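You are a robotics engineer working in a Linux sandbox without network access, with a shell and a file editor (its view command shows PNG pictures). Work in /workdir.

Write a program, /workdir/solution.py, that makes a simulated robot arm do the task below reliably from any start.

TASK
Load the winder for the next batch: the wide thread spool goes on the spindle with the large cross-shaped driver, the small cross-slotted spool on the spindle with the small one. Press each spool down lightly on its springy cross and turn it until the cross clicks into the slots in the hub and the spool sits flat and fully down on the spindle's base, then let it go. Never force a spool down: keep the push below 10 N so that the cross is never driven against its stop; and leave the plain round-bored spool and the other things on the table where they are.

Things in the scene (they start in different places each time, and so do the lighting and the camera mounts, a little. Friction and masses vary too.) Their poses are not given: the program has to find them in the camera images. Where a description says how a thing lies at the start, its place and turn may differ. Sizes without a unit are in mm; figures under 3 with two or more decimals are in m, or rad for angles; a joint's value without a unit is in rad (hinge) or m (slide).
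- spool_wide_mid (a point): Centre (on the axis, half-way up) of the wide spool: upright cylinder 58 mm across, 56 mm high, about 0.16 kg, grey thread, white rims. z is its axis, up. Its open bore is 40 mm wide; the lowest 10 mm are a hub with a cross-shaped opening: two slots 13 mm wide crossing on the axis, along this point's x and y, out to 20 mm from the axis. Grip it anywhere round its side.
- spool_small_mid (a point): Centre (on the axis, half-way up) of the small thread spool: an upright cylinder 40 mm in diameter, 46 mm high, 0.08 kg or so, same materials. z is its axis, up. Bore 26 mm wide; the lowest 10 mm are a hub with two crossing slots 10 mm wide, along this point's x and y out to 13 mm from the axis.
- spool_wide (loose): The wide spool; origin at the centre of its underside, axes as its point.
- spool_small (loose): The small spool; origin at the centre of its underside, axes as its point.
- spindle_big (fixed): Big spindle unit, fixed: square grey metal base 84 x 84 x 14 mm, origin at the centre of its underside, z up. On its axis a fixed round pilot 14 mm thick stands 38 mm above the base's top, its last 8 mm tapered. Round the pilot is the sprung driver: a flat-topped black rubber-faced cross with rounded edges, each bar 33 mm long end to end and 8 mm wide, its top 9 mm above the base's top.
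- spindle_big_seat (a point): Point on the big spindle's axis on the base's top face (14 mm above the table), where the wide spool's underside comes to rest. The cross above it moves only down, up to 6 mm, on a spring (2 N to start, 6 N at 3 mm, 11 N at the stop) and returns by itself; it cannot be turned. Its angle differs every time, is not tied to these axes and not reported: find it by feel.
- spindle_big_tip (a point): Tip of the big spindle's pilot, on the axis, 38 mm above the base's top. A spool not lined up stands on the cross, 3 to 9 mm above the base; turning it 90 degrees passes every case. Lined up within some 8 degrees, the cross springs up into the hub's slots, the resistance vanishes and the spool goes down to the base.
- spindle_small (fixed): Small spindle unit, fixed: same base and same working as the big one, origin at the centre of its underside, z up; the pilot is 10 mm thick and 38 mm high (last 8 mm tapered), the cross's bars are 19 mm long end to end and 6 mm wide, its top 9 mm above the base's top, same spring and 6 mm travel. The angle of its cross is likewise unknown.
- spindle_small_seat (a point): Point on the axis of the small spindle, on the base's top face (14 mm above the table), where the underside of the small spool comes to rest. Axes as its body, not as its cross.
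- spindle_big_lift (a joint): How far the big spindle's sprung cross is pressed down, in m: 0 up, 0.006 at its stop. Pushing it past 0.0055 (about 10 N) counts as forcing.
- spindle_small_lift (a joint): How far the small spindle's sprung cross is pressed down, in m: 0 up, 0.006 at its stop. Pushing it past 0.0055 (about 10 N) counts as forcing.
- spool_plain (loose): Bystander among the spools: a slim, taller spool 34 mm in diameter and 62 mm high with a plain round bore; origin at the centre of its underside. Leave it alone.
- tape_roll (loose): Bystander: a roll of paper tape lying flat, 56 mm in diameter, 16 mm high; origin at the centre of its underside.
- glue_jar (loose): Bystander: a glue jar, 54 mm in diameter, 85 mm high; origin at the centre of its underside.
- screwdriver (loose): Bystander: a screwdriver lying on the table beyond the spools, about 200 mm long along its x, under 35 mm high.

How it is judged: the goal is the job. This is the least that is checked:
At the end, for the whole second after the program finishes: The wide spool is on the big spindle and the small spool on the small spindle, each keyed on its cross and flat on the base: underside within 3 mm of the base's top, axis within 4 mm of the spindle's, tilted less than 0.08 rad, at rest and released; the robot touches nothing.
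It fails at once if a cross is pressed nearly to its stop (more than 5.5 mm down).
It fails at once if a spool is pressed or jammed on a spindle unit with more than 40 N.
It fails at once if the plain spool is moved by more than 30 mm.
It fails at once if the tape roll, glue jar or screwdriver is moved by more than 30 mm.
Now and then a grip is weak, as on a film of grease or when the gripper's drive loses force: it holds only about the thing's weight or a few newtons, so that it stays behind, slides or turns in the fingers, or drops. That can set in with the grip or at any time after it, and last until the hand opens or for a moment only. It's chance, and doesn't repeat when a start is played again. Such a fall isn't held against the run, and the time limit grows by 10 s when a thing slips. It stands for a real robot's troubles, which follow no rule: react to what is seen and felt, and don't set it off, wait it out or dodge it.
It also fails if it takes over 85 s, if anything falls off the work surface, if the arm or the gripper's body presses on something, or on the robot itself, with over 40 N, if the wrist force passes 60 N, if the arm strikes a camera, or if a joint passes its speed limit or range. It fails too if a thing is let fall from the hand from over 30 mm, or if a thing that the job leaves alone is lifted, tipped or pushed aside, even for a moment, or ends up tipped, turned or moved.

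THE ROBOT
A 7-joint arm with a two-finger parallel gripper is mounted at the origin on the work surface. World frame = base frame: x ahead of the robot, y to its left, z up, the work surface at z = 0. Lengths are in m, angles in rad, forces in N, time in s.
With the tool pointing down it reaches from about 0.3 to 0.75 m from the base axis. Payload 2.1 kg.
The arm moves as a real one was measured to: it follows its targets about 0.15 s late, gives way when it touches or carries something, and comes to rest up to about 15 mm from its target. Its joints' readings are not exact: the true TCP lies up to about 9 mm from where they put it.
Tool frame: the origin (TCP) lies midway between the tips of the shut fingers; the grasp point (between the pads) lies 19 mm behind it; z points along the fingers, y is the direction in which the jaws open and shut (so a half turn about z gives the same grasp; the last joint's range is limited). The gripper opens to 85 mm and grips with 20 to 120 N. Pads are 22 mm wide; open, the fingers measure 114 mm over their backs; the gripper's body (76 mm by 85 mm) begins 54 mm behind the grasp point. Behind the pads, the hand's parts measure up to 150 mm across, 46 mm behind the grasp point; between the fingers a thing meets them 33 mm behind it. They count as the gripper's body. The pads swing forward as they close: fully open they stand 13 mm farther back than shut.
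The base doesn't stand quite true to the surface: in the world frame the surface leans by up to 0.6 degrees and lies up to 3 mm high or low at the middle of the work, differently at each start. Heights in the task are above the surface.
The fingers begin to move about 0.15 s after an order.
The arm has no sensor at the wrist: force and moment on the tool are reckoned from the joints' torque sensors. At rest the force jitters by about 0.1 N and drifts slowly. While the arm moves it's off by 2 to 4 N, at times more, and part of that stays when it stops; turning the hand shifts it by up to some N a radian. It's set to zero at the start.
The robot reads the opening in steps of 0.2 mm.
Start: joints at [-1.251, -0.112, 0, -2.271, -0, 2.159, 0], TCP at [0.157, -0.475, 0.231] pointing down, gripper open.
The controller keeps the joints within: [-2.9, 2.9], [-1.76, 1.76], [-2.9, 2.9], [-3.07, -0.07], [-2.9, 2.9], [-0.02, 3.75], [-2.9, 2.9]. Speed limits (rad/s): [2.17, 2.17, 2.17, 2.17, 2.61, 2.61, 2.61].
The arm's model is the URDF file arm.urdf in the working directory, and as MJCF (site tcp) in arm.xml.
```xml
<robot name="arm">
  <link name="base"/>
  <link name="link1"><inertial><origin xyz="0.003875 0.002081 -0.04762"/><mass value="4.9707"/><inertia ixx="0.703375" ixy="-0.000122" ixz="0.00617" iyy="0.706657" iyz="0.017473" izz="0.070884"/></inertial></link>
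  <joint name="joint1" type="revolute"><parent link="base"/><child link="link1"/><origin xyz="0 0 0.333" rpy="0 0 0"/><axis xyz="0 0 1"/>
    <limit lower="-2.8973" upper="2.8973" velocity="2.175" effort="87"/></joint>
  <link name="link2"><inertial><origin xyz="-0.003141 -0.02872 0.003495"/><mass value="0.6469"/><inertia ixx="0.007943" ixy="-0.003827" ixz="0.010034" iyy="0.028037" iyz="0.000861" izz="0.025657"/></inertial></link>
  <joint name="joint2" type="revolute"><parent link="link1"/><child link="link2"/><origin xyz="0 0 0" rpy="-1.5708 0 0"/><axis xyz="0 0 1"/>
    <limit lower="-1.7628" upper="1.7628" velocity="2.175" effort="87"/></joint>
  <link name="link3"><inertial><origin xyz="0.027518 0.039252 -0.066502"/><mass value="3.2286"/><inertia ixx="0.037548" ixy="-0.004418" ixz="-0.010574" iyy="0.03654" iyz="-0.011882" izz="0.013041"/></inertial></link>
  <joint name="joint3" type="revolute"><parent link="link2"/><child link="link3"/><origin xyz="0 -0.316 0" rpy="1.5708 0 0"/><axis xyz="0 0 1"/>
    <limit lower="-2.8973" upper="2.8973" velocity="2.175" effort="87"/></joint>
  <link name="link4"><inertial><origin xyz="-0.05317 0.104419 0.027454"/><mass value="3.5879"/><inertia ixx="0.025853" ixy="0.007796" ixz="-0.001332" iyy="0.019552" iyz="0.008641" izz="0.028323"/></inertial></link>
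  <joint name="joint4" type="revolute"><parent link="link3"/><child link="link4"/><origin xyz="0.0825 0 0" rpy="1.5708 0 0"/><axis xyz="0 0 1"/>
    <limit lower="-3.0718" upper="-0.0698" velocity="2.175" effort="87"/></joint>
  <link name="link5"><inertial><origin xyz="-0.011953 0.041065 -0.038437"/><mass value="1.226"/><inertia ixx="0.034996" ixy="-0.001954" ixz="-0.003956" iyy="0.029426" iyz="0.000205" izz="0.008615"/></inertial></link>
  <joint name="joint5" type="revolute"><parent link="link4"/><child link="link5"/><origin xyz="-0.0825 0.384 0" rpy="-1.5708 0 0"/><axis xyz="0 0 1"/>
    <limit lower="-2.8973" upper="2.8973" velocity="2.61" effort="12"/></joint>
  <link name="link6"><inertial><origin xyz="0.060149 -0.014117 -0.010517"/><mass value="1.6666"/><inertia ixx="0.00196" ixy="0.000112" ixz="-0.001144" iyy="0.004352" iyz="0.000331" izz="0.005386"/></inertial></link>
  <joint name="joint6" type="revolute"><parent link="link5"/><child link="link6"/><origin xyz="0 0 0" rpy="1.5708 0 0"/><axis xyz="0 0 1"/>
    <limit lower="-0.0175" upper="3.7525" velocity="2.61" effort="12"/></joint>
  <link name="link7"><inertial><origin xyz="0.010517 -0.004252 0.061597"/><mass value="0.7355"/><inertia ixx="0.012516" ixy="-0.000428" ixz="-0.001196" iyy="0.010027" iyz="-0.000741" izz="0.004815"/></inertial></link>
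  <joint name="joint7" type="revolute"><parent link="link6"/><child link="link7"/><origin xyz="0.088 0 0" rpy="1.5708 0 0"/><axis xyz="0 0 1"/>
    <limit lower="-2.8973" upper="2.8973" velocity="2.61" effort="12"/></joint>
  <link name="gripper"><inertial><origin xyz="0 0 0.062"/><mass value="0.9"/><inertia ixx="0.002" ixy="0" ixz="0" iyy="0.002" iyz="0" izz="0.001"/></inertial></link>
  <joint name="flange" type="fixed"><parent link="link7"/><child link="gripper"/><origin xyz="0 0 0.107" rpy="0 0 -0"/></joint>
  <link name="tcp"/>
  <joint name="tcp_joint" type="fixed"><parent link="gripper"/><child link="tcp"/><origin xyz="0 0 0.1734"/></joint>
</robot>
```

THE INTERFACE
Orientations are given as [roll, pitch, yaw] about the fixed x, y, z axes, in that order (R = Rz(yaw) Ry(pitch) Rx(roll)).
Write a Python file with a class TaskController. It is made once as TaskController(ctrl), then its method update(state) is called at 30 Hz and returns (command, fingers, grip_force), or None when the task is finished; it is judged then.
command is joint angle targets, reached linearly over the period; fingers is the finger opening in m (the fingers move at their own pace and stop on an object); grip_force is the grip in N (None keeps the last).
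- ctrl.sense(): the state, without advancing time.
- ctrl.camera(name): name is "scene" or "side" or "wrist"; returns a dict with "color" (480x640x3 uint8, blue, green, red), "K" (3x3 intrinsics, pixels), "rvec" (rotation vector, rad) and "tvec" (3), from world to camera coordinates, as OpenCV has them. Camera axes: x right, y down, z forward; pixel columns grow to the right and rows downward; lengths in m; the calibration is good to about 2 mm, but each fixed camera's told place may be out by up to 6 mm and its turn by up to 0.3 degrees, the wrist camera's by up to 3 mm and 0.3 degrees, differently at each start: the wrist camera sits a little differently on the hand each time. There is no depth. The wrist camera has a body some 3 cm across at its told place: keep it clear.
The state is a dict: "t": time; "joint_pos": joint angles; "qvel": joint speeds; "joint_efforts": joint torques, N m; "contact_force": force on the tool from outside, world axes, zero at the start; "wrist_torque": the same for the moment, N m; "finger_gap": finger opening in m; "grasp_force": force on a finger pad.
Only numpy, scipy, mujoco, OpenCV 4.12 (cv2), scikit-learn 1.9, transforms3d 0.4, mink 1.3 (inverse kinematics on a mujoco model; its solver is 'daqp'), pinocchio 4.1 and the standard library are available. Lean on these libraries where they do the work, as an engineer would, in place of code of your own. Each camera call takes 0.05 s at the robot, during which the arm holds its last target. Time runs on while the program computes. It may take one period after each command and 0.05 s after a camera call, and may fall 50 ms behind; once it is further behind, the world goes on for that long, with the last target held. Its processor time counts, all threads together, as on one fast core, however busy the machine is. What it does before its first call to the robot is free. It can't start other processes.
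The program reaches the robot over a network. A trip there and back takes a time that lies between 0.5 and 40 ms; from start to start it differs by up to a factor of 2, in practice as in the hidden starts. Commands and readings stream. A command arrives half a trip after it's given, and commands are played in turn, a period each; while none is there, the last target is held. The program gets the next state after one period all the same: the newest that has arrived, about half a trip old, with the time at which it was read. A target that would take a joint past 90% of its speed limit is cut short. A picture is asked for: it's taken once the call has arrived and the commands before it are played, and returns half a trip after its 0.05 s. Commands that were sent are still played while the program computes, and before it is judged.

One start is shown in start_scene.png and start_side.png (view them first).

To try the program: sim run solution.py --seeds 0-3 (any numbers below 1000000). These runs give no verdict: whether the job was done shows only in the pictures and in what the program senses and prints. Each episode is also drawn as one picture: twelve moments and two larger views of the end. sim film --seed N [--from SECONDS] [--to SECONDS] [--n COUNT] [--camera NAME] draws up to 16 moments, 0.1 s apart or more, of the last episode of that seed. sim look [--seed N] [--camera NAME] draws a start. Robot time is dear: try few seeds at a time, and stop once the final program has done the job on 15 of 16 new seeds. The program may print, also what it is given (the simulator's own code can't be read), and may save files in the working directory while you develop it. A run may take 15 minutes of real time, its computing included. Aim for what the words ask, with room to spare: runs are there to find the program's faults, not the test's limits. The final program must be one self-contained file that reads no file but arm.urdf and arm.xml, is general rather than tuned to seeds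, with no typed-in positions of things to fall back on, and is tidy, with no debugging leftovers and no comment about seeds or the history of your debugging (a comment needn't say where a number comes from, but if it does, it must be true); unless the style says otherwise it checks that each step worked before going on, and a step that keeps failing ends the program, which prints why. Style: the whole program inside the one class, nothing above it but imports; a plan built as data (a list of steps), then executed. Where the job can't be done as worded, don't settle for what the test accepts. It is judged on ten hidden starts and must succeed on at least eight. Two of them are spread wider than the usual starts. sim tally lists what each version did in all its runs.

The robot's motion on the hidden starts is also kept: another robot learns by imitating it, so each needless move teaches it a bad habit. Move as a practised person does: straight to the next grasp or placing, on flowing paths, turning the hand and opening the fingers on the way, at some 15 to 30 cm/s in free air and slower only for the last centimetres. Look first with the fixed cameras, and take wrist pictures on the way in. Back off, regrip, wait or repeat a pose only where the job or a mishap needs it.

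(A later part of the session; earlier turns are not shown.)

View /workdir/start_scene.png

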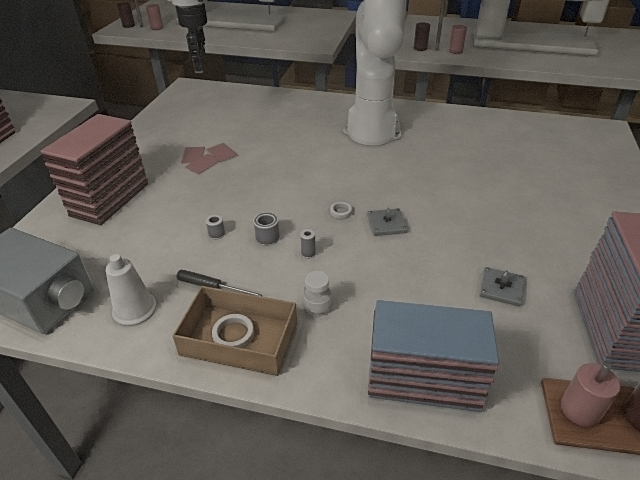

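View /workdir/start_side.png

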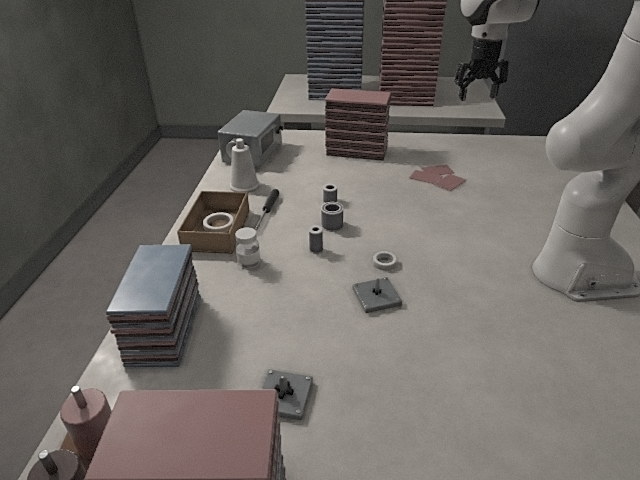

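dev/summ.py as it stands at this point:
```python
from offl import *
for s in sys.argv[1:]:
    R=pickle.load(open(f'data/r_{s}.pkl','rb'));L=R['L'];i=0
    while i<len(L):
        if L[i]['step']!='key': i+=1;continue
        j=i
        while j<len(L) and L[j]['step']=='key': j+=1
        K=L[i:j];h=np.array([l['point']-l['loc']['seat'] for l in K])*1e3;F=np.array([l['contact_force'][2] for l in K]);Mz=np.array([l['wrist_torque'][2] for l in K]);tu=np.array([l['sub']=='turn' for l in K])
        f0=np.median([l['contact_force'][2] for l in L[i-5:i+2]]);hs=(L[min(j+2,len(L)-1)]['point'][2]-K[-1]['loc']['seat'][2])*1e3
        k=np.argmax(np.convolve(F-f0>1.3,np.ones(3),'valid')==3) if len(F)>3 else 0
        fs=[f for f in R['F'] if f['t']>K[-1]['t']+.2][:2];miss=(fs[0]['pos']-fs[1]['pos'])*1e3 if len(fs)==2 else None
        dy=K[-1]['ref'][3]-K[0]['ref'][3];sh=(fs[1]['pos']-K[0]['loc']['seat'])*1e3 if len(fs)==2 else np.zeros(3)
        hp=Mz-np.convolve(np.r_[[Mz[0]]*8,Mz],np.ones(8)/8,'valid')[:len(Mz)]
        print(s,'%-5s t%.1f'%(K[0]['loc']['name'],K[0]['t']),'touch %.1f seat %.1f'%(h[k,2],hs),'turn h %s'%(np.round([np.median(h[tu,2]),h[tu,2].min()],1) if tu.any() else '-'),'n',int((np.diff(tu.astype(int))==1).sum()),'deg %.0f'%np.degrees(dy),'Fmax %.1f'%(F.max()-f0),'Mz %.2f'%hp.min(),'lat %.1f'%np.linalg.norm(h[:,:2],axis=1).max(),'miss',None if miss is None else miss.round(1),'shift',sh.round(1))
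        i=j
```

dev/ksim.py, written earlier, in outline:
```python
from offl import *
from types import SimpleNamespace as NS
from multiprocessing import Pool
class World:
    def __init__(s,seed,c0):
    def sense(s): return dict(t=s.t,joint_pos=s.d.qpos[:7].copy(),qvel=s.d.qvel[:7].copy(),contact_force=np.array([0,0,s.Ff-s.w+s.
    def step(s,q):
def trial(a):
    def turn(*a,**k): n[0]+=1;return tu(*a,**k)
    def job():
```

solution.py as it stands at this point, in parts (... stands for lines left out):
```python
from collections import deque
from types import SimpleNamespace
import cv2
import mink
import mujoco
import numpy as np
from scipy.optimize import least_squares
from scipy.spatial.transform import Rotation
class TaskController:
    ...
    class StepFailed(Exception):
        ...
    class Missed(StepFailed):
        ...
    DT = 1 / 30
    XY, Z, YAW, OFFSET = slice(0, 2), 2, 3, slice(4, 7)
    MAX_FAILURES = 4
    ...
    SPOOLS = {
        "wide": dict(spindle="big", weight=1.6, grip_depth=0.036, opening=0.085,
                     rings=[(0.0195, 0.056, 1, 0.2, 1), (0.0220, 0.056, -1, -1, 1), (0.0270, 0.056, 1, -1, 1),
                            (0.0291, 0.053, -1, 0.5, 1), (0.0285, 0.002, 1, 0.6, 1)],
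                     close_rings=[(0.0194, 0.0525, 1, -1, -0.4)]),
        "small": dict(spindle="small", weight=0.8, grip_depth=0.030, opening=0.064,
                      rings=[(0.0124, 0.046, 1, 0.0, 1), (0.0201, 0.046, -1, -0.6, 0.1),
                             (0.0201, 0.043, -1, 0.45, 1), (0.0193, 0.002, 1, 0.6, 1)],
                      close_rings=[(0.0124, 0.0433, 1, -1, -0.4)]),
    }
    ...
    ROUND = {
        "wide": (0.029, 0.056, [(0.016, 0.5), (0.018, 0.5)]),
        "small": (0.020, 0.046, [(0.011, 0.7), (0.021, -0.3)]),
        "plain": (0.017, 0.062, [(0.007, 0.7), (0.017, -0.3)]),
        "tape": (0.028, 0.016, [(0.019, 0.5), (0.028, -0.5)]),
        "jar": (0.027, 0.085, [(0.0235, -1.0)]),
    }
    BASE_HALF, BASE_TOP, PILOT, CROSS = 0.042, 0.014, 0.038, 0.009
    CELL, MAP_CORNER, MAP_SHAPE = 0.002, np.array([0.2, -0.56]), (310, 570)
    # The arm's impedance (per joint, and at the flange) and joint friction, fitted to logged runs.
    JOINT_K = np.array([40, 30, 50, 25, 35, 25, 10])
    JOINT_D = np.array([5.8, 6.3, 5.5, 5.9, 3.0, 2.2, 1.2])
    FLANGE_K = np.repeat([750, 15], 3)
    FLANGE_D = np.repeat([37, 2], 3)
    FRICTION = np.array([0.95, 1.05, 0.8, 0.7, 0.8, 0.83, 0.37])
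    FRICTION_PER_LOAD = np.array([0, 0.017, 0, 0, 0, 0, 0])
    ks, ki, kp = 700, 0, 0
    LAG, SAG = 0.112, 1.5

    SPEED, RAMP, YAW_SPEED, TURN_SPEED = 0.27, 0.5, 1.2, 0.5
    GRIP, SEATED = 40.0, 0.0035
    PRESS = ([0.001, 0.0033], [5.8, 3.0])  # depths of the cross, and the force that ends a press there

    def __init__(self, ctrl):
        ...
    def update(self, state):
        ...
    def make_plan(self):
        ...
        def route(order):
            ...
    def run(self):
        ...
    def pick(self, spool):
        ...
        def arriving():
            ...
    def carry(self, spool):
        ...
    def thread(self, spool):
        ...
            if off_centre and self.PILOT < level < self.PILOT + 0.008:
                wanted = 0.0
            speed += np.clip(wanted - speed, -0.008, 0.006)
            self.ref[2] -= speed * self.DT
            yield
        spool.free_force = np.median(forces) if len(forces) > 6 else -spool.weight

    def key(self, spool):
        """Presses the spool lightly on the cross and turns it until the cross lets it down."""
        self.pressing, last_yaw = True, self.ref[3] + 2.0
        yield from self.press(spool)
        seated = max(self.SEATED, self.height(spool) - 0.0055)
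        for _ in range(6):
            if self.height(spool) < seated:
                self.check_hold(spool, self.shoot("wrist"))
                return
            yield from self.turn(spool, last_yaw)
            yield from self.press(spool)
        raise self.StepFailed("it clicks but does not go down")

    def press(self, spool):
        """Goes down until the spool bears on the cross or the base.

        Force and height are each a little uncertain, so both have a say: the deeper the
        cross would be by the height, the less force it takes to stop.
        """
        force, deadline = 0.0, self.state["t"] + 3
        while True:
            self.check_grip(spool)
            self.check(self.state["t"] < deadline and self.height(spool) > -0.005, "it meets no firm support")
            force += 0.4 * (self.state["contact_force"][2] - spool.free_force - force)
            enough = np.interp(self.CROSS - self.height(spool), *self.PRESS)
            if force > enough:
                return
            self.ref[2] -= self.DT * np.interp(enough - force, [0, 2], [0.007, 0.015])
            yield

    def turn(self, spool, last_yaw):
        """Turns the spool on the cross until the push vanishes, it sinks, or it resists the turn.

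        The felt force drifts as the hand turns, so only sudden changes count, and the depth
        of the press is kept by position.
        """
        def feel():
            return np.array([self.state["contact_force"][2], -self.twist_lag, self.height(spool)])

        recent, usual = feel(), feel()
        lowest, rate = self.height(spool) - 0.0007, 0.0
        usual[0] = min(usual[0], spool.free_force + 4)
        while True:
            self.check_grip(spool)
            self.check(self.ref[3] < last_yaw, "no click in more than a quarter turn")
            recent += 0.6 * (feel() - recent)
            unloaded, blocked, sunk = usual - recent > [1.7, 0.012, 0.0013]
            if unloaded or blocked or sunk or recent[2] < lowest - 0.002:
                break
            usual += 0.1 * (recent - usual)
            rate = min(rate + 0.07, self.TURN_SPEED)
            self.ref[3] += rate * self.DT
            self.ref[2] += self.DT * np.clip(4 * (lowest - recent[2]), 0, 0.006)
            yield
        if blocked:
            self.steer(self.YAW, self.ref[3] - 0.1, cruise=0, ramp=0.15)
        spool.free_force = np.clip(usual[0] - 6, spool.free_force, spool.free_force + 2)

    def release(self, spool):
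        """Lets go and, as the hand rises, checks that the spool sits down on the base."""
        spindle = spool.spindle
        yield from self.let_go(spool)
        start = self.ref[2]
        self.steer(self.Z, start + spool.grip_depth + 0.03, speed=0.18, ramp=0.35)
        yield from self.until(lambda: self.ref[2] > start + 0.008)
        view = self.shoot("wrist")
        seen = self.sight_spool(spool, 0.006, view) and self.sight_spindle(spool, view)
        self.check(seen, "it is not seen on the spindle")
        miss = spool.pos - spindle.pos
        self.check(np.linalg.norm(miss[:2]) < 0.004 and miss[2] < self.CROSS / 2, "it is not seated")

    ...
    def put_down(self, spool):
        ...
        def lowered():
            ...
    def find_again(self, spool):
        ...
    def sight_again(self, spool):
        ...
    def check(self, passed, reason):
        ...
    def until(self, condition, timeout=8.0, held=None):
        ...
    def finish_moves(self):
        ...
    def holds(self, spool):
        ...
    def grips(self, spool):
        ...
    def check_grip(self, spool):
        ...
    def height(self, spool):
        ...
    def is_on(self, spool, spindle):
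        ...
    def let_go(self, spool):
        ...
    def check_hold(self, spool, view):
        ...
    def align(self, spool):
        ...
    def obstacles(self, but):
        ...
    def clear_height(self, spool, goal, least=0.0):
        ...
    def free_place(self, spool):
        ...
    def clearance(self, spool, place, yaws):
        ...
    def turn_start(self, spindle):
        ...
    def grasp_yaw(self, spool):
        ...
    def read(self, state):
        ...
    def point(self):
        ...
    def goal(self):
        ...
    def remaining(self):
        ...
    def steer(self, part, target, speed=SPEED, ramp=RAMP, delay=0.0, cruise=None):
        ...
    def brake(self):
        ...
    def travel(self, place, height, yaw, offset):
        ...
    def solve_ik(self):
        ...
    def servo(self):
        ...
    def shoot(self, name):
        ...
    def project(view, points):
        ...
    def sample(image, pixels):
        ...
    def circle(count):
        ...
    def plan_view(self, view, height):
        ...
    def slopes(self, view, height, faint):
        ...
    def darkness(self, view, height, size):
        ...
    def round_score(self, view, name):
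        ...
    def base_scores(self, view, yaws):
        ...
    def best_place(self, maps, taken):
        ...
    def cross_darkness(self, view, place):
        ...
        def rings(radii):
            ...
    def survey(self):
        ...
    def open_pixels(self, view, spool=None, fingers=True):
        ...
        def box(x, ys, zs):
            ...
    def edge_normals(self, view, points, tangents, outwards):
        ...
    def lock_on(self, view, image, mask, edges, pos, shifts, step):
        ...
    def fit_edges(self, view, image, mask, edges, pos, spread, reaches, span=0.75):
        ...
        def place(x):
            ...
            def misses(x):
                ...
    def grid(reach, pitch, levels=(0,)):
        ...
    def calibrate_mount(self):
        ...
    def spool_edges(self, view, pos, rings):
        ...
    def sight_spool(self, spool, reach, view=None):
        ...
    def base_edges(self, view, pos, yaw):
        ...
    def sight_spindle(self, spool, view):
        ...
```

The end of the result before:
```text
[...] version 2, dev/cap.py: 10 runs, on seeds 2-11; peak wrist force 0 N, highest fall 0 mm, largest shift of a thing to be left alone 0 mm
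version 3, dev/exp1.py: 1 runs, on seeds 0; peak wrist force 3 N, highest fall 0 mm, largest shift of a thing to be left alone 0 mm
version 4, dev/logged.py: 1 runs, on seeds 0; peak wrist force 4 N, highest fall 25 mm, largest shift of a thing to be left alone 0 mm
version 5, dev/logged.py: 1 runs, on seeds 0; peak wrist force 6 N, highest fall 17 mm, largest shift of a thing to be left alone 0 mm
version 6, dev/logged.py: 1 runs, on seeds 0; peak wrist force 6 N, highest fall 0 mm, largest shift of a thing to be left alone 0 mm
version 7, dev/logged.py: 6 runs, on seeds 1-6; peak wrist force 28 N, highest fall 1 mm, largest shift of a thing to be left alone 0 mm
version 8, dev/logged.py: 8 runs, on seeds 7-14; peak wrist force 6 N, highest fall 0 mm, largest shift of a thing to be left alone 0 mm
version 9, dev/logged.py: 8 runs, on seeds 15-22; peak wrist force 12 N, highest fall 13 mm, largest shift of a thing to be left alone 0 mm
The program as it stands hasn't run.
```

```bash
cd /workdir && cat -n solution.py | sed -n 800,900p; cat dev/offl.py
```

View /workdir/start_scene.png

```text
   800	            rows += [((-0.011, side * (half + y), tip), (0, 1, 0), (-1, 0, 0)) for y in np.linspace(0.001, 0.006, 6)]
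   801	        edges = np.array(rows, float).transpose(1, 0, 2) @ self.axes.T
   802	        mask = np.ones_like(view.grey)
   803	        shifts = self.grid(0.005, 0.001, (-0.003, -0.0015, 0, 0.0015, 0.003))
   804	        pos, _ = self.lock_on(view, view.grey, mask, edges, self.tcp, shifts, 2)
   805	        pos, _, share = self.fit_edges(view, view.grey, mask, edges, pos, np.repeat([0.003, 1e-5], 3), (4, 2))
   806	        told = self.axes.T @ (view.eye - self.tcp)
   807	        true = self.axes.T @ (view.eye - pos) if share > 0.5 else told
   808	        self.mount = SimpleNamespace(turn=self.axes.T @ view.R.T, told=told, true=true, share=share)
   809	
   810	    def spool_edges(self, view, pos, rings):
   811	        outwards = self.circle(48)
   812	        toward = (view.eye - pos) * [1, 1, 0]
   813	        facing = outwards @ toward / np.linalg.norm(toward)
   814	        rows = []
   815	        for radius, height, sign, low, high in rings:
   816	            out = outwards[(facing >= low) & (facing <= high)]
   817	            rows.append([out * radius + [0, 0, height], np.cross([0, 0, 1], out), sign * out])
   818	        return np.concatenate(rows, axis=1)
   819	
   820	    def sight_spool(self, spool, reach, view=None):
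   821	        """Updates the spool's place from a wrist picture, if it is within reach of where expected."""
   822	        view = view or self.shoot("wrist")
   823	        between_fingers = np.linalg.norm(spool.pos - view.tcp) < spool.height - 0.01
   824	        mask = self.open_pixels(view, fingers=not between_fingers)
   825	        ray = (view.eye - spool.pos - [0, 0, spool.height]) / (view.eye[2] - spool.pos[2] - spool.height)
   826	        shifts = self.grid(reach, max(0.001, reach / 20))
   827	        rings = spool.rings + (spool.close_rings if between_fingers else [])
   828	        edges = self.spool_edges(view, spool.pos, rings)
   829	        pos, _ = self.lock_on(view, view.grey, mask, edges[:, ::2], spool.pos, shifts, 2)
   830	        shifts = (self.grid(0.002, 0.001)[:, None] + np.linspace(-0.012, 0.012, 9)[:, None] * ray).reshape(-1, 3)
   831	        pos, _ = self.lock_on(view, view.grey, mask, edges[:, ::2], pos, shifts, 1.5)
   832	        spread = np.array([0.005, 0.005, 0.005, 0.02, 0.02, 1e-5])
   833	        edges = self.spool_edges(view, pos, rings)
   834	        pos, lean, share = self.fit_edges(view, view.grey, mask, edges, pos, spread, (5, 3, 2))
   835	        if share > 0.5:
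   836	            spool.pos, spool.lean, spool.sighted = pos, np.linalg.norm(lean), True
   837	        return share > 0.5
   838	
   839	    def base_edges(self, view, pos, yaw):
   840	        """The base's outline: the foot of each side that faces the camera, else its top."""
   841	        rows = []
   842	        for out in Rotation.from_euler("z", yaw).apply(self.circle(4)):
   843	            along = np.cross([0, 0, 1], out)
   844	            drop = self.BASE_TOP - 0.001 if (view.eye - pos) @ out > self.BASE_HALF else 0.001
   845	            rows += [(0.0415 * out + s * along - [0, 0, drop], along, -out) for s in np.linspace(-0.038, 0.038, 24)]
   846	        return np.array(rows).transpose(1, 0, 2)
   847	
   848	    def sight_spindle(self, spool, view):
   849	        """Updates the place of the spool's spindle from the outline of its bluish base."""
   850	        spindle = spool.spindle
   851	        mask = self.open_pixels(view, spool)
   852	        pos = spindle.pos
   853	        edges = self.base_edges(view, pos, spindle.yaw)
   854	        if spindle.sighted:
   855	            spread, reaches = np.array([0.003, 0.003, 0.002, 0.005, 0.005, 0.02]), (6, 4, 3)
   856	        else:
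   857	            pos, _ = self.lock_on(view, view.blue, mask, edges[:, ::2], pos, self.grid(0.036, 0.002), 4)
   858	            edges = self.base_edges(view, pos, spindle.yaw)
   859	            spread, reaches = np.array([0.005, 0.005, 0.008, 0.005, 0.005, 0.1]), (10, 6, 4, 3)
   860	        pos, turn, share = self.fit_edges(view, view.blue, mask, edges, pos, spread, reaches, span=1.75)
   861	        if share > 0.5:
   862	            spindle.pos, spindle.yaw, spindle.sighted = pos, spindle.yaw + turn[2], True
   863	        return share > 0.5
import sys,os,time,glob;sys.path.insert(0,'/workdir');sys.path.insert(0,'/workdir/dev');os.chdir('/workdir')
from u import *
from solution import TaskController as T
np.set_printoptions(precision=3,suppress=True,linewidth=200)
class C:
    def __init__(s,d): s.d=d
    def sense(s): return s.d['state']
    def camera(s,n): return s.d[n]
if __name__=='__main__':
  ms=[];ims=[]
  ids=[int(a) for a in sys.argv[1:]] or sorted(int(f.split('_')[-1][:-4]) for f in glob.glob('data/c_*.pkl'))
  for i in ids:
    d=load(i);c=T(C(d));t=time.time();c.calibrate_mount();t1=time.time();c.survey();ms.append(c.mount.true-c.mount.told)
    print(i,'%.2f %.2f'%(t1-t,time.time()-t1),1e3*ms[-1],'%.2f'%c.mount.share,*['%s %.2f/%.2f'%(k,v.score,v.size) for k,v in c.spindles.items()],*['%s %.2f'%(k,v.score) for k,v in c.things.items()])
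    im=d['scene']['color'].copy()
    for k,v in list(c.things.items())+list(c.spindles.items()):
        u=proj(d['scene'],v.pos+[0,0,getattr(v,'height',0)]).astype(int);cv2.circle(im,tuple(u),2,(0,0,255),-1);cv2.putText(im,k,tuple(u+[-10,-10]),0,.4,(0,255,255))
    im=im[150:340,130:610];cv2.putText(im,str(i),(5,20),0,.6,(0,255,0));ims.append(im)
  print(1e3*np.mean(ms,0),1e3*np.std(ms,0))
  ims+=[ims[0]*0]*(-len(ims)%4);cv2.imwrite('pics/a.png',np.vstack([np.hstack(ims[i:i+4]) for i in range(0,len(ims),4)]))
```

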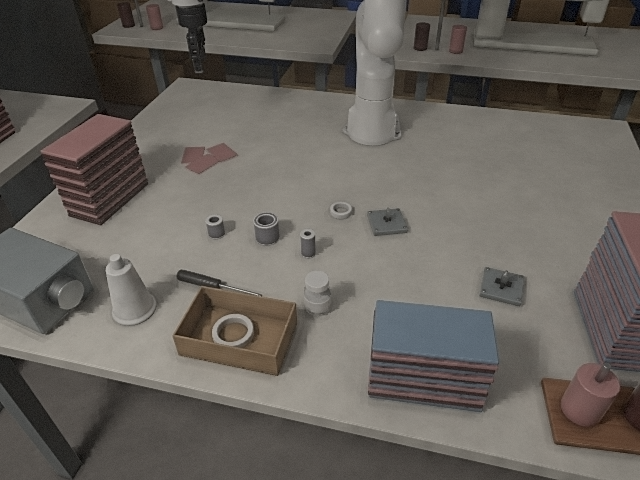

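```bash
cd /workdir && python dev/summ.py $(seq 7 22); cat dev/u.py | head -60
```

```text
7 small t9.1 touch 13.1 seat 0.6 turn h - n 0 deg 0 Fmax 4.2 Mz -0.06 lat 0.5 miss [ 0.1 -0.8  0.4] shift [-0.3  0.4 -0.1]
7 wide  t18.1 touch 6.9 seat -1.5 turn h [5.6 4.9] n 1 deg 9 Fmax 2.7 Mz -0.08 lat 1.6 miss [-0.1 -0.4 -0.5] shift [-1.7  0.9 -0.7]
7 wide  t20.9 touch 0.0 seat -0.2 turn h - n 0 deg 0 Fmax 2.1 Mz -0.03 lat 2.3 miss [-1.2  0.8 -0.6] shift [-0.  -0.2  0.4]
8 small t9.2 touch 8.2 seat 0.5 turn h [6.4 5.9] n 1 deg 9 Fmax 4.0 Mz -0.09 lat 1.4 miss [-0.3  0.2  1. ] shift [-0.4  0.  -0.3]
8 wide  t17.6 touch 9.5 seat 0.7 turn h [7.9 7.5] n 1 deg 27 Fmax 4.3 Mz -0.08 lat 1.7 miss [ 1.1  0.9 -0.2] shift [-0.4 -0.5  1.2]
9 small t8.5 touch 4.4 seat 1.2 turn h - n 0 deg 0 Fmax 5.6 Mz -0.10 lat 0.4 miss [ 0.4 -0.5  1.1] shift [-0.1  0.4  0.3]
9 wide  t17.4 touch 8.2 seat 7.2 turn h [7.3 6.1] n 1 deg 115 Fmax 4.7 Mz -0.20 lat 2.2 miss [ 2.7 -0.9  1. ] shift [-3.8  0.3  7.2]
9 wide  t25.1 touch 6.5 seat -0.4 turn h [5.9 5.2] n 1 deg 19 Fmax 2.9 Mz -0.16 lat 3.2 miss [-0.8  0.3  0.2] shift [-0.1 -0.7 -0.5]
10 wide  t9.9 touch 9.7 seat 1.1 turn h [8.1 7.7] n 1 deg 61 Fmax 5.0 Mz -0.25 lat 3.1 miss [ 0.6  0.6 -0.4] shift [-0.9  0.3  1.6]
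10 small t23.3 touch 1.3 seat 1.3 turn h - n 0 deg 0 Fmax 7.7 Mz -0.14 lat 0.8 miss [-0.3 -0.7  0.8] shift [-0.3  0.5  0.2]
11 wide  t8.6 touch -0.7 seat -0.7 turn h - n 0 deg 0 Fmax 4.8 Mz -0.04 lat 0.5 miss [ 1.2 -0.4 -1. ] shift [-0.3  0.4  0.3]
11 small t17.7 touch 9.1 seat 0.5 turn h [7.7 7.1] n 1 deg 53 Fmax 5.4 Mz -0.08 lat 2.1 miss [-0.  -0.5 -0.3] shift [-1.4  0.1  1.4]
12 small t9.8 touch 7.7 seat 0.4 turn h [5.9 5.6] n 1 deg 79 Fmax 7.2 Mz -0.25 lat 1.8 miss [ 1.   1.3 -0.7] shift [-1.4 -1.5  0.7]
12 wide  t22.5 touch 8.2 seat -0.5 turn h [6.6 6.3] n 1 deg 46 Fmax 4.6 Mz -0.21 lat 1.6 miss [ 2.2 -0.2 -1.5] shift [-1.6 -0.4  1.1]
13 wide  t9.3 touch 7.7 seat -0.9 turn h [6.2 6.1] n 1 deg 7 Fmax 5.0 Mz -0.10 lat 1.0 miss [ 0.8 -0.1  0. ] shift [-0.5  0.  -1. ]
13 small t19.4 touch 7.0 seat -0.6 turn h - n 0 deg 0 Fmax 5.0 Mz -0.16 lat 0.7 miss [-0.6  0.1 -0.1] shift [ 0.3  0.3 -0.5]
14 wide  t11.4 touch 9.7 seat 1.0 turn h [7.5 7.1] n 1 deg 111 Fmax 6.3 Mz -0.21 lat 2.2 miss [-0.1  0.3  0.7] shift [ 0.2 -1.6 -0.3]
14 small t26.0 touch 8.7 seat 0.6 turn h [6.7 5.8] n 1 deg 5 Fmax 3.7 Mz -0.12 lat 1.9 miss [-2.  -0.4 -0.7] shift [0.  0.3 0.9]
15 small t9.6 touch 0.6 seat 0.6 turn h - n 0 deg 0 Fmax 3.6 Mz -0.14 lat 0.9 miss [-0.4 -0.7  0.7] shift [-0.1  0.4  0.1]
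15 wide  t19.8 touch 9.6 seat 1.4 turn h [7.  6.6] n 1 deg 52 Fmax 6.5 Mz -0.18 lat 2.7 miss [ 0.6 -0.7  0.1] shift [-0.8  0.8  1.6]
16 small t9.3 touch 8.1 seat 5.7 turn h [6.  5.7] n 1 deg 115 Fmax 5.9 Mz -0.24 lat 1.7 miss [ 5.8 -7.9 24.2] shift [-10.7   8.5 -17.6]
17 small t8.9 touch 13.1 seat -1.0 turn h - n 0 deg 0 Fmax 1.4 Mz -0.27 lat 0.5 miss [-0.1 -0.5 -0.3] shift [-0.1  0.4 -0.6]
17 wide  t17.2 touch 7.6 seat 5.7 turn h [5.5 4.6] n 1 deg 115 Fmax 5.8 Mz -0.43 lat 2.0 miss [ 1.1 -2.1  0.9] shift [-0.7  0.7  6.8]
17 wide  t24.9 touch 7.3 seat -0.5 turn h [6.3 5.9] n 1 deg 24 Fmax 2.9 Mz -0.22 lat 1.4 miss [ 0.4  0.8 -0. ] shift [-0.3 -0.6 -0.6]
18 small t12.0 touch 8.0 seat 0.7 turn h [6.5 6.1] n 1 deg 40 Fmax 4.8 Mz -0.15 lat 1.4 miss [0.2 1.2 1. ] shift [-0.1 -1.2  0.1]
18 wide  t22.2 touch 8.8 seat 0.2 turn h [6.8 6.1] n 1 deg 58 Fmax 6.2 Mz -0.26 lat 1.8 miss [ 0.6  0.1 -0.5] shift [-0.2 -0.1  0.9]
19 small t9.0 touch 13.5 seat 1.5 turn h - n 0 deg 0 Fmax 1.4 Mz -0.06 lat 0.4 miss [-0.  -0.4  0.3] shift [0.  0.4 1. ]
19 wide  t19.1 touch 7.7 seat -1.1 turn h [6.  5.5] n 1 deg 29 Fmax 5.4 Mz -0.12 lat 1.9 miss [ 1.4 -0.3 -0.9] shift [-1.2  0.7  0.1]
20 small t7.7 touch 7.4 seat -1.0 turn h [6.  5.3] n 1 deg 62 Fmax 5.6 Mz -0.14 lat 1.9 miss [0.2 0.2 0.8] shift [ 0.3 -0.2 -1.4]
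20 wide  t20.4 touch 8.3 seat 0.3 turn h [6.3 5.7] n 1 deg 67 Fmax 5.4 Mz -0.17 lat 2.8 miss [ 0.8  0.3 -1.3] shift [-1.3 -0.4  1.3]
21 wide  t10.1 touch 8.3 seat -0.1 turn h [6.  5.9] n 1 deg 12 Fmax 5.7 Mz -0.21 lat 1.3 miss [0.3 0.1 0.2] shift [-0.1 -0.1 -0.5]
21 small t28.4 touch 7.4 seat -0.7 turn h [5.4 4.8] n 1 deg 17 Fmax 4.9 Mz -0.16 lat 1.5 miss [ 1.  -0.1 -0.3] shift [-0.8  0.4 -0.9]
22 small t12.1 touch 8.4 seat 0.3 turn h [5.6 5.3] n 1 deg 70 Fmax 5.9 Mz -0.37 lat 2.3 miss [-0.5  1.6  0.2] shift [ 0.1 -1.8 -0.3]
22 wide  t25.3 touch 8.8 seat 0.3 turn h [6.6 5.6] n 1 deg 32 Fmax 5.4 Mz -0.22 lat 1.6 miss [-1.7  0.7  0.4] shift [-0.4 -1.1 -0.3]
import pickle,cv2,numpy as np
def load(i): return pickle.load(open(f'/workdir/data/c_{i}.pkl','rb'))
def proj(c,P):
    R=cv2.Rodrigues(c['rvec'])[0];X=(np.asarray(P)@R.T+c['tvec'])@c['K'].T;return X[...,:2]/X[...,2:]
def rect(c,z,x0=.1,x1=.95,y0=-.6,y1=.7,s=.001):
    X,Y=np.meshgrid(np.arange(x0,x1,s),np.arange(y0,y1,s),indexing='ij')
    uv=proj(c,np.stack([X,Y,X*0+z],-1)).astype(np.float32)
    return cv2.remap(c['color'],uv[...,0],uv[...,1],cv2.INTER_CUBIC)
import mujoco
M=mujoco.MjModel.from_xml_path('/workdir/arm.xml');D=mujoco.MjData(M)
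def fk(q):
    D.qpos[:]=q;mujoco.mj_kinematics(M,D);return D.site_xpos[0].copy(),D.site_xmat[0].reshape(3,3).copy()
def jac(q):
    fk(q);mujoco.mj_comPos(M,D);J=np.zeros((6,7));mujoco.mj_jacSite(M,D,J[:3],J[3:],0);return J
def plot(t,panels,fn,W=1800,H=220,marks=()):
    cols=[(0,0,220),(0,150,0),(220,0,0),(0,150,200),(180,0,180),(150,150,0),(0,0,0)];out=[];t=np.array(t)
    for name,Y in panels:
        Y=np.array(Y,float).reshape(len(t),-1);im=np.full((H,W,3),255,np.uint8);lo,hi=np.nanmin(Y),np.nanmax(Y)+1e-9
        X=lambda v:60+(v-t[0])/(t[-1]-t[0])*(W-70);F=lambda v:H-15-(v-lo)/(hi-lo)*(H-30)
        st=10**np.floor(np.log10((hi-lo)/2));st*=2 if (hi-lo)/st>10 else 1
        for v in np.arange(np.ceil(lo/st)*st,hi,st): cv2.line(im,(60,int(F(v))),(W,int(F(v))),(220,)*3);cv2.putText(im,'%.3g'%v,(2,int(F(v))+4),0,.4,(0,0,0))
        for v in np.arange(np.ceil(t[0]),t[-1]): cv2.line(im,(int(X(v)),0),(int(X(v)),H),(220,)*3);cv2.putText(im,'%d'%v,(int(X(v)),H-2),0,.4,(0,0,0))
        for k in range(Y.shape[1]): cv2.polylines(im,[np.c_[X(t),F(np.nan_to_num(Y[:,k]))].astype(np.int32)],False,cols[k],1,cv2.LINE_AA)
        cv2.putText(im,name,(70,14),0,.5,(0,0,0));out.append(im)
    cv2.imwrite(fn,np.vstack(out))
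```

```bash
cd /workdir && cp solution.py dev/sol_v9.py && cat > dev/e1.py <<'EOF'
exec(open('/workdir/dev/ed.py').read())
between('    def key(self','    def press(self','''    def key(self, spool):
        """Presses the spool lightly on the cross and turns it until the cross lets it down."""
        self.pressing, first, way = True, self.ref[3], 1
        yield from self.press(spool)
        seated = max(self.SEATED, self.height(spool) - 0.0055)
        for _ in range(8):
            if self.height(spool) < seated:
                self.check_hold(spool, self.shoot("wrist"))
                return
            felt = yield from self.turn(spool, first + (1.85 if way > 0 else -0.1))
            if felt == "resistance":
                self.steer(self.YAW, self.ref[3] - self.back * way, cruise=0, ramp=self.bramp)
                yield from self.finish_moves()
            elif felt == "nothing":
                self.check(way > 0, "no click in either direction")
                way = -1
                self.steer(self.Z, self.point()[2] + 0.005, ramp=0.25)
                yield from self.finish_moves()
                yield from self.align(spool)
                yield from self.finish_moves()
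            yield from self.press(spool)
        raise self.StepFailed("it clicks but does not go down")

''')
between('    def turn(self','    def release(self','''    def turn(self, spool, last_yaw):
        """Turns the spool on the cross; returns what was felt: a click, resistance or nothing.

        The felt force drifts as the hand turns, so only sudden changes count, and the depth
        of the press is kept by position.
        """
        def feel():
            return np.array([self.state["contact_force"][2], -way * self.twist_lag, self.height(spool)])

        way = np.sign(last_yaw - self.ref[3])
        recent, usual = feel(), feel()
        level, rate = self.height(spool), 0.0
        usual[0] = min(usual[0], spool.free_force + 4)
        while way * (last_yaw - self.ref[3]) > 0:
            self.check_grip(spool)
            recent += 0.6 * (feel() - recent)
            unloaded, blocked, sunk = usual - recent > self.th
            if blocked:
                return "resistance"
            if unloaded or sunk or recent[2] < level - 0.0027:
                spool.free_force = np.clip(usual[0] - 6, spool.free_force, spool.free_force + 2)
                return "click"
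            usual += self.fu * (recent - usual)
            rate = min(rate + self.acc, self.TURN_SPEED)
            self.ref[3] += way * rate * self.DT
            stray = recent[2] - level
            self.ref[2] -= self.DT * np.clip(self.kz * (stray - np.clip(stray, *self.band)), -0.006, 0.006)
            yield
        return "nothing"

''')
rep('    ks, ki, kp = 700, 0, 0\n','    ks, ki, kp = 2000, 3, 1\n    back, bramp, th, fu, acc, kz, band = .18, .25, (1.7, .012, .0013), .1, .07, 4, (-.0007, .0003)\n')
save()
EOF
python dev/e1.py; cd dev; cat > k1.py <<'EOF'
from ksim import *
for kw in [{},dict(band=(-.0007,1)),dict(band=(-.0003,0)),dict(back=.1),dict(back=.25),dict(TURN_SPEED=.4),dict(TURN_SPEED=.3),dict(acc=.03),dict(th=(1.4,.012,.0013)),dict(th=(1.7,.008,.0013)),dict(th=(1.7,.012,.0008)),dict(fu=.05),dict(kp=1.5,ki=6),dict(kp=.5,ki=3),dict(kp=0,ki=6)]: batch(kw,200)
EOF
OMP_NUM_THREADS=1 python k1.py
```

```text
{} ok 191/200 over88: 16 lift 2.8 max 6.1 N>30: 39 max 497 lat 2.1 p90 2.9 stops 1.57 t 3.4 end 2.9
{'band': (-0.0007, 1)} ok 187/200 over88: 17 lift 2.8 max 6.0 N>30: 37 max 497 lat 2.1 p90 2.9 stops 1.57 t 3.4 end 2.9
{'band': (-0.0003, 0)} ok 186/200 over88: 15 lift 2.8 max 5.5 N>30: 36 max 379 lat 2.0 p90 2.9 stops 1.60 t 3.5 end 2.8
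{'back': 0.1} ok 185/200 over88: 12 lift 2.8 max 6.2 N>30: 36 max 501 lat 2.0 p90 2.9 stops 1.68 t 3.5 end 2.5
{'back': 0.25} ok 192/200 over88: 20 lift 2.8 max 6.2 N>30: 45 max 587 lat 2.1 p90 3.0 stops 1.57 t 3.5 end 2.4
{'TURN_SPEED': 0.4} ok 192/200 over88: 7 lift 2.8 max 5.7 N>30: 26 max 407 lat 2.0 p90 2.8 stops 1.33 t 3.6 end 2.5
{'TURN_SPEED': 0.3} ok 197/200 over88: 4 lift 2.8 max 6.1 N>30: 23 max 311 lat 1.8 p90 2.6 stops 1.20 t 3.9 end 2.5
{'acc': 0.03} ok 189/200 over88: 11 lift 2.8 max 6.0 N>30: 33 max 445 lat 2.0 p90 2.9 stops 1.50 t 3.6 end 2.4
{'th': (1.4, 0.012, 0.0013)} ok 185/200 over88: 21 lift 2.9 max 6.1 N>30: 42 max 497 lat 2.1 p90 2.8 stops 1.89 t 3.5 end 2.9
{'th': (1.7, 0.008, 0.0013)} ok 175/200 over88: 25 lift 3.0 max 6.0 N>30: 47 max 444 lat 2.1 p90 2.8 stops 2.31 t 3.5 end 3.0
{'th': (1.7, 0.012, 0.0008)} ok 196/200 over88: 8 lift 2.8 max 6.0 N>30: 29 max 497 lat 2.1 p90 2.9 stops 1.48 t 3.4 end 2.5
{'fu': 0.05} ok 185/200 over88: 22 lift 2.8 max 5.9 N>30: 45 max 518 lat 2.1 p90 2.9 stops 1.78 t 3.5 end 2.8
{'kp': 1.5, 'ki': 6} ok 182/200 over88: 22 lift 2.8 max 6.5 N>30: 37 max 505 lat 2.0 p90 2.8 stops 1.74 t 3.5 end 2.8
{'kp': 0.5, 'ki': 3} ok 193/200 over88: 13 lift 2.8 max 6.1 N>30: 35 max 478 lat 2.2 p90 3.0 stops 1.43 t 3.4 end 2.6
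{'kp': 0, 'ki': 6} ok 188/200 over88: 15 lift 2.9 max 6.0 N>30: 37 max 388 lat 2.2 p90 2.9 stops 1.43 t 3.5 end 3.1
```

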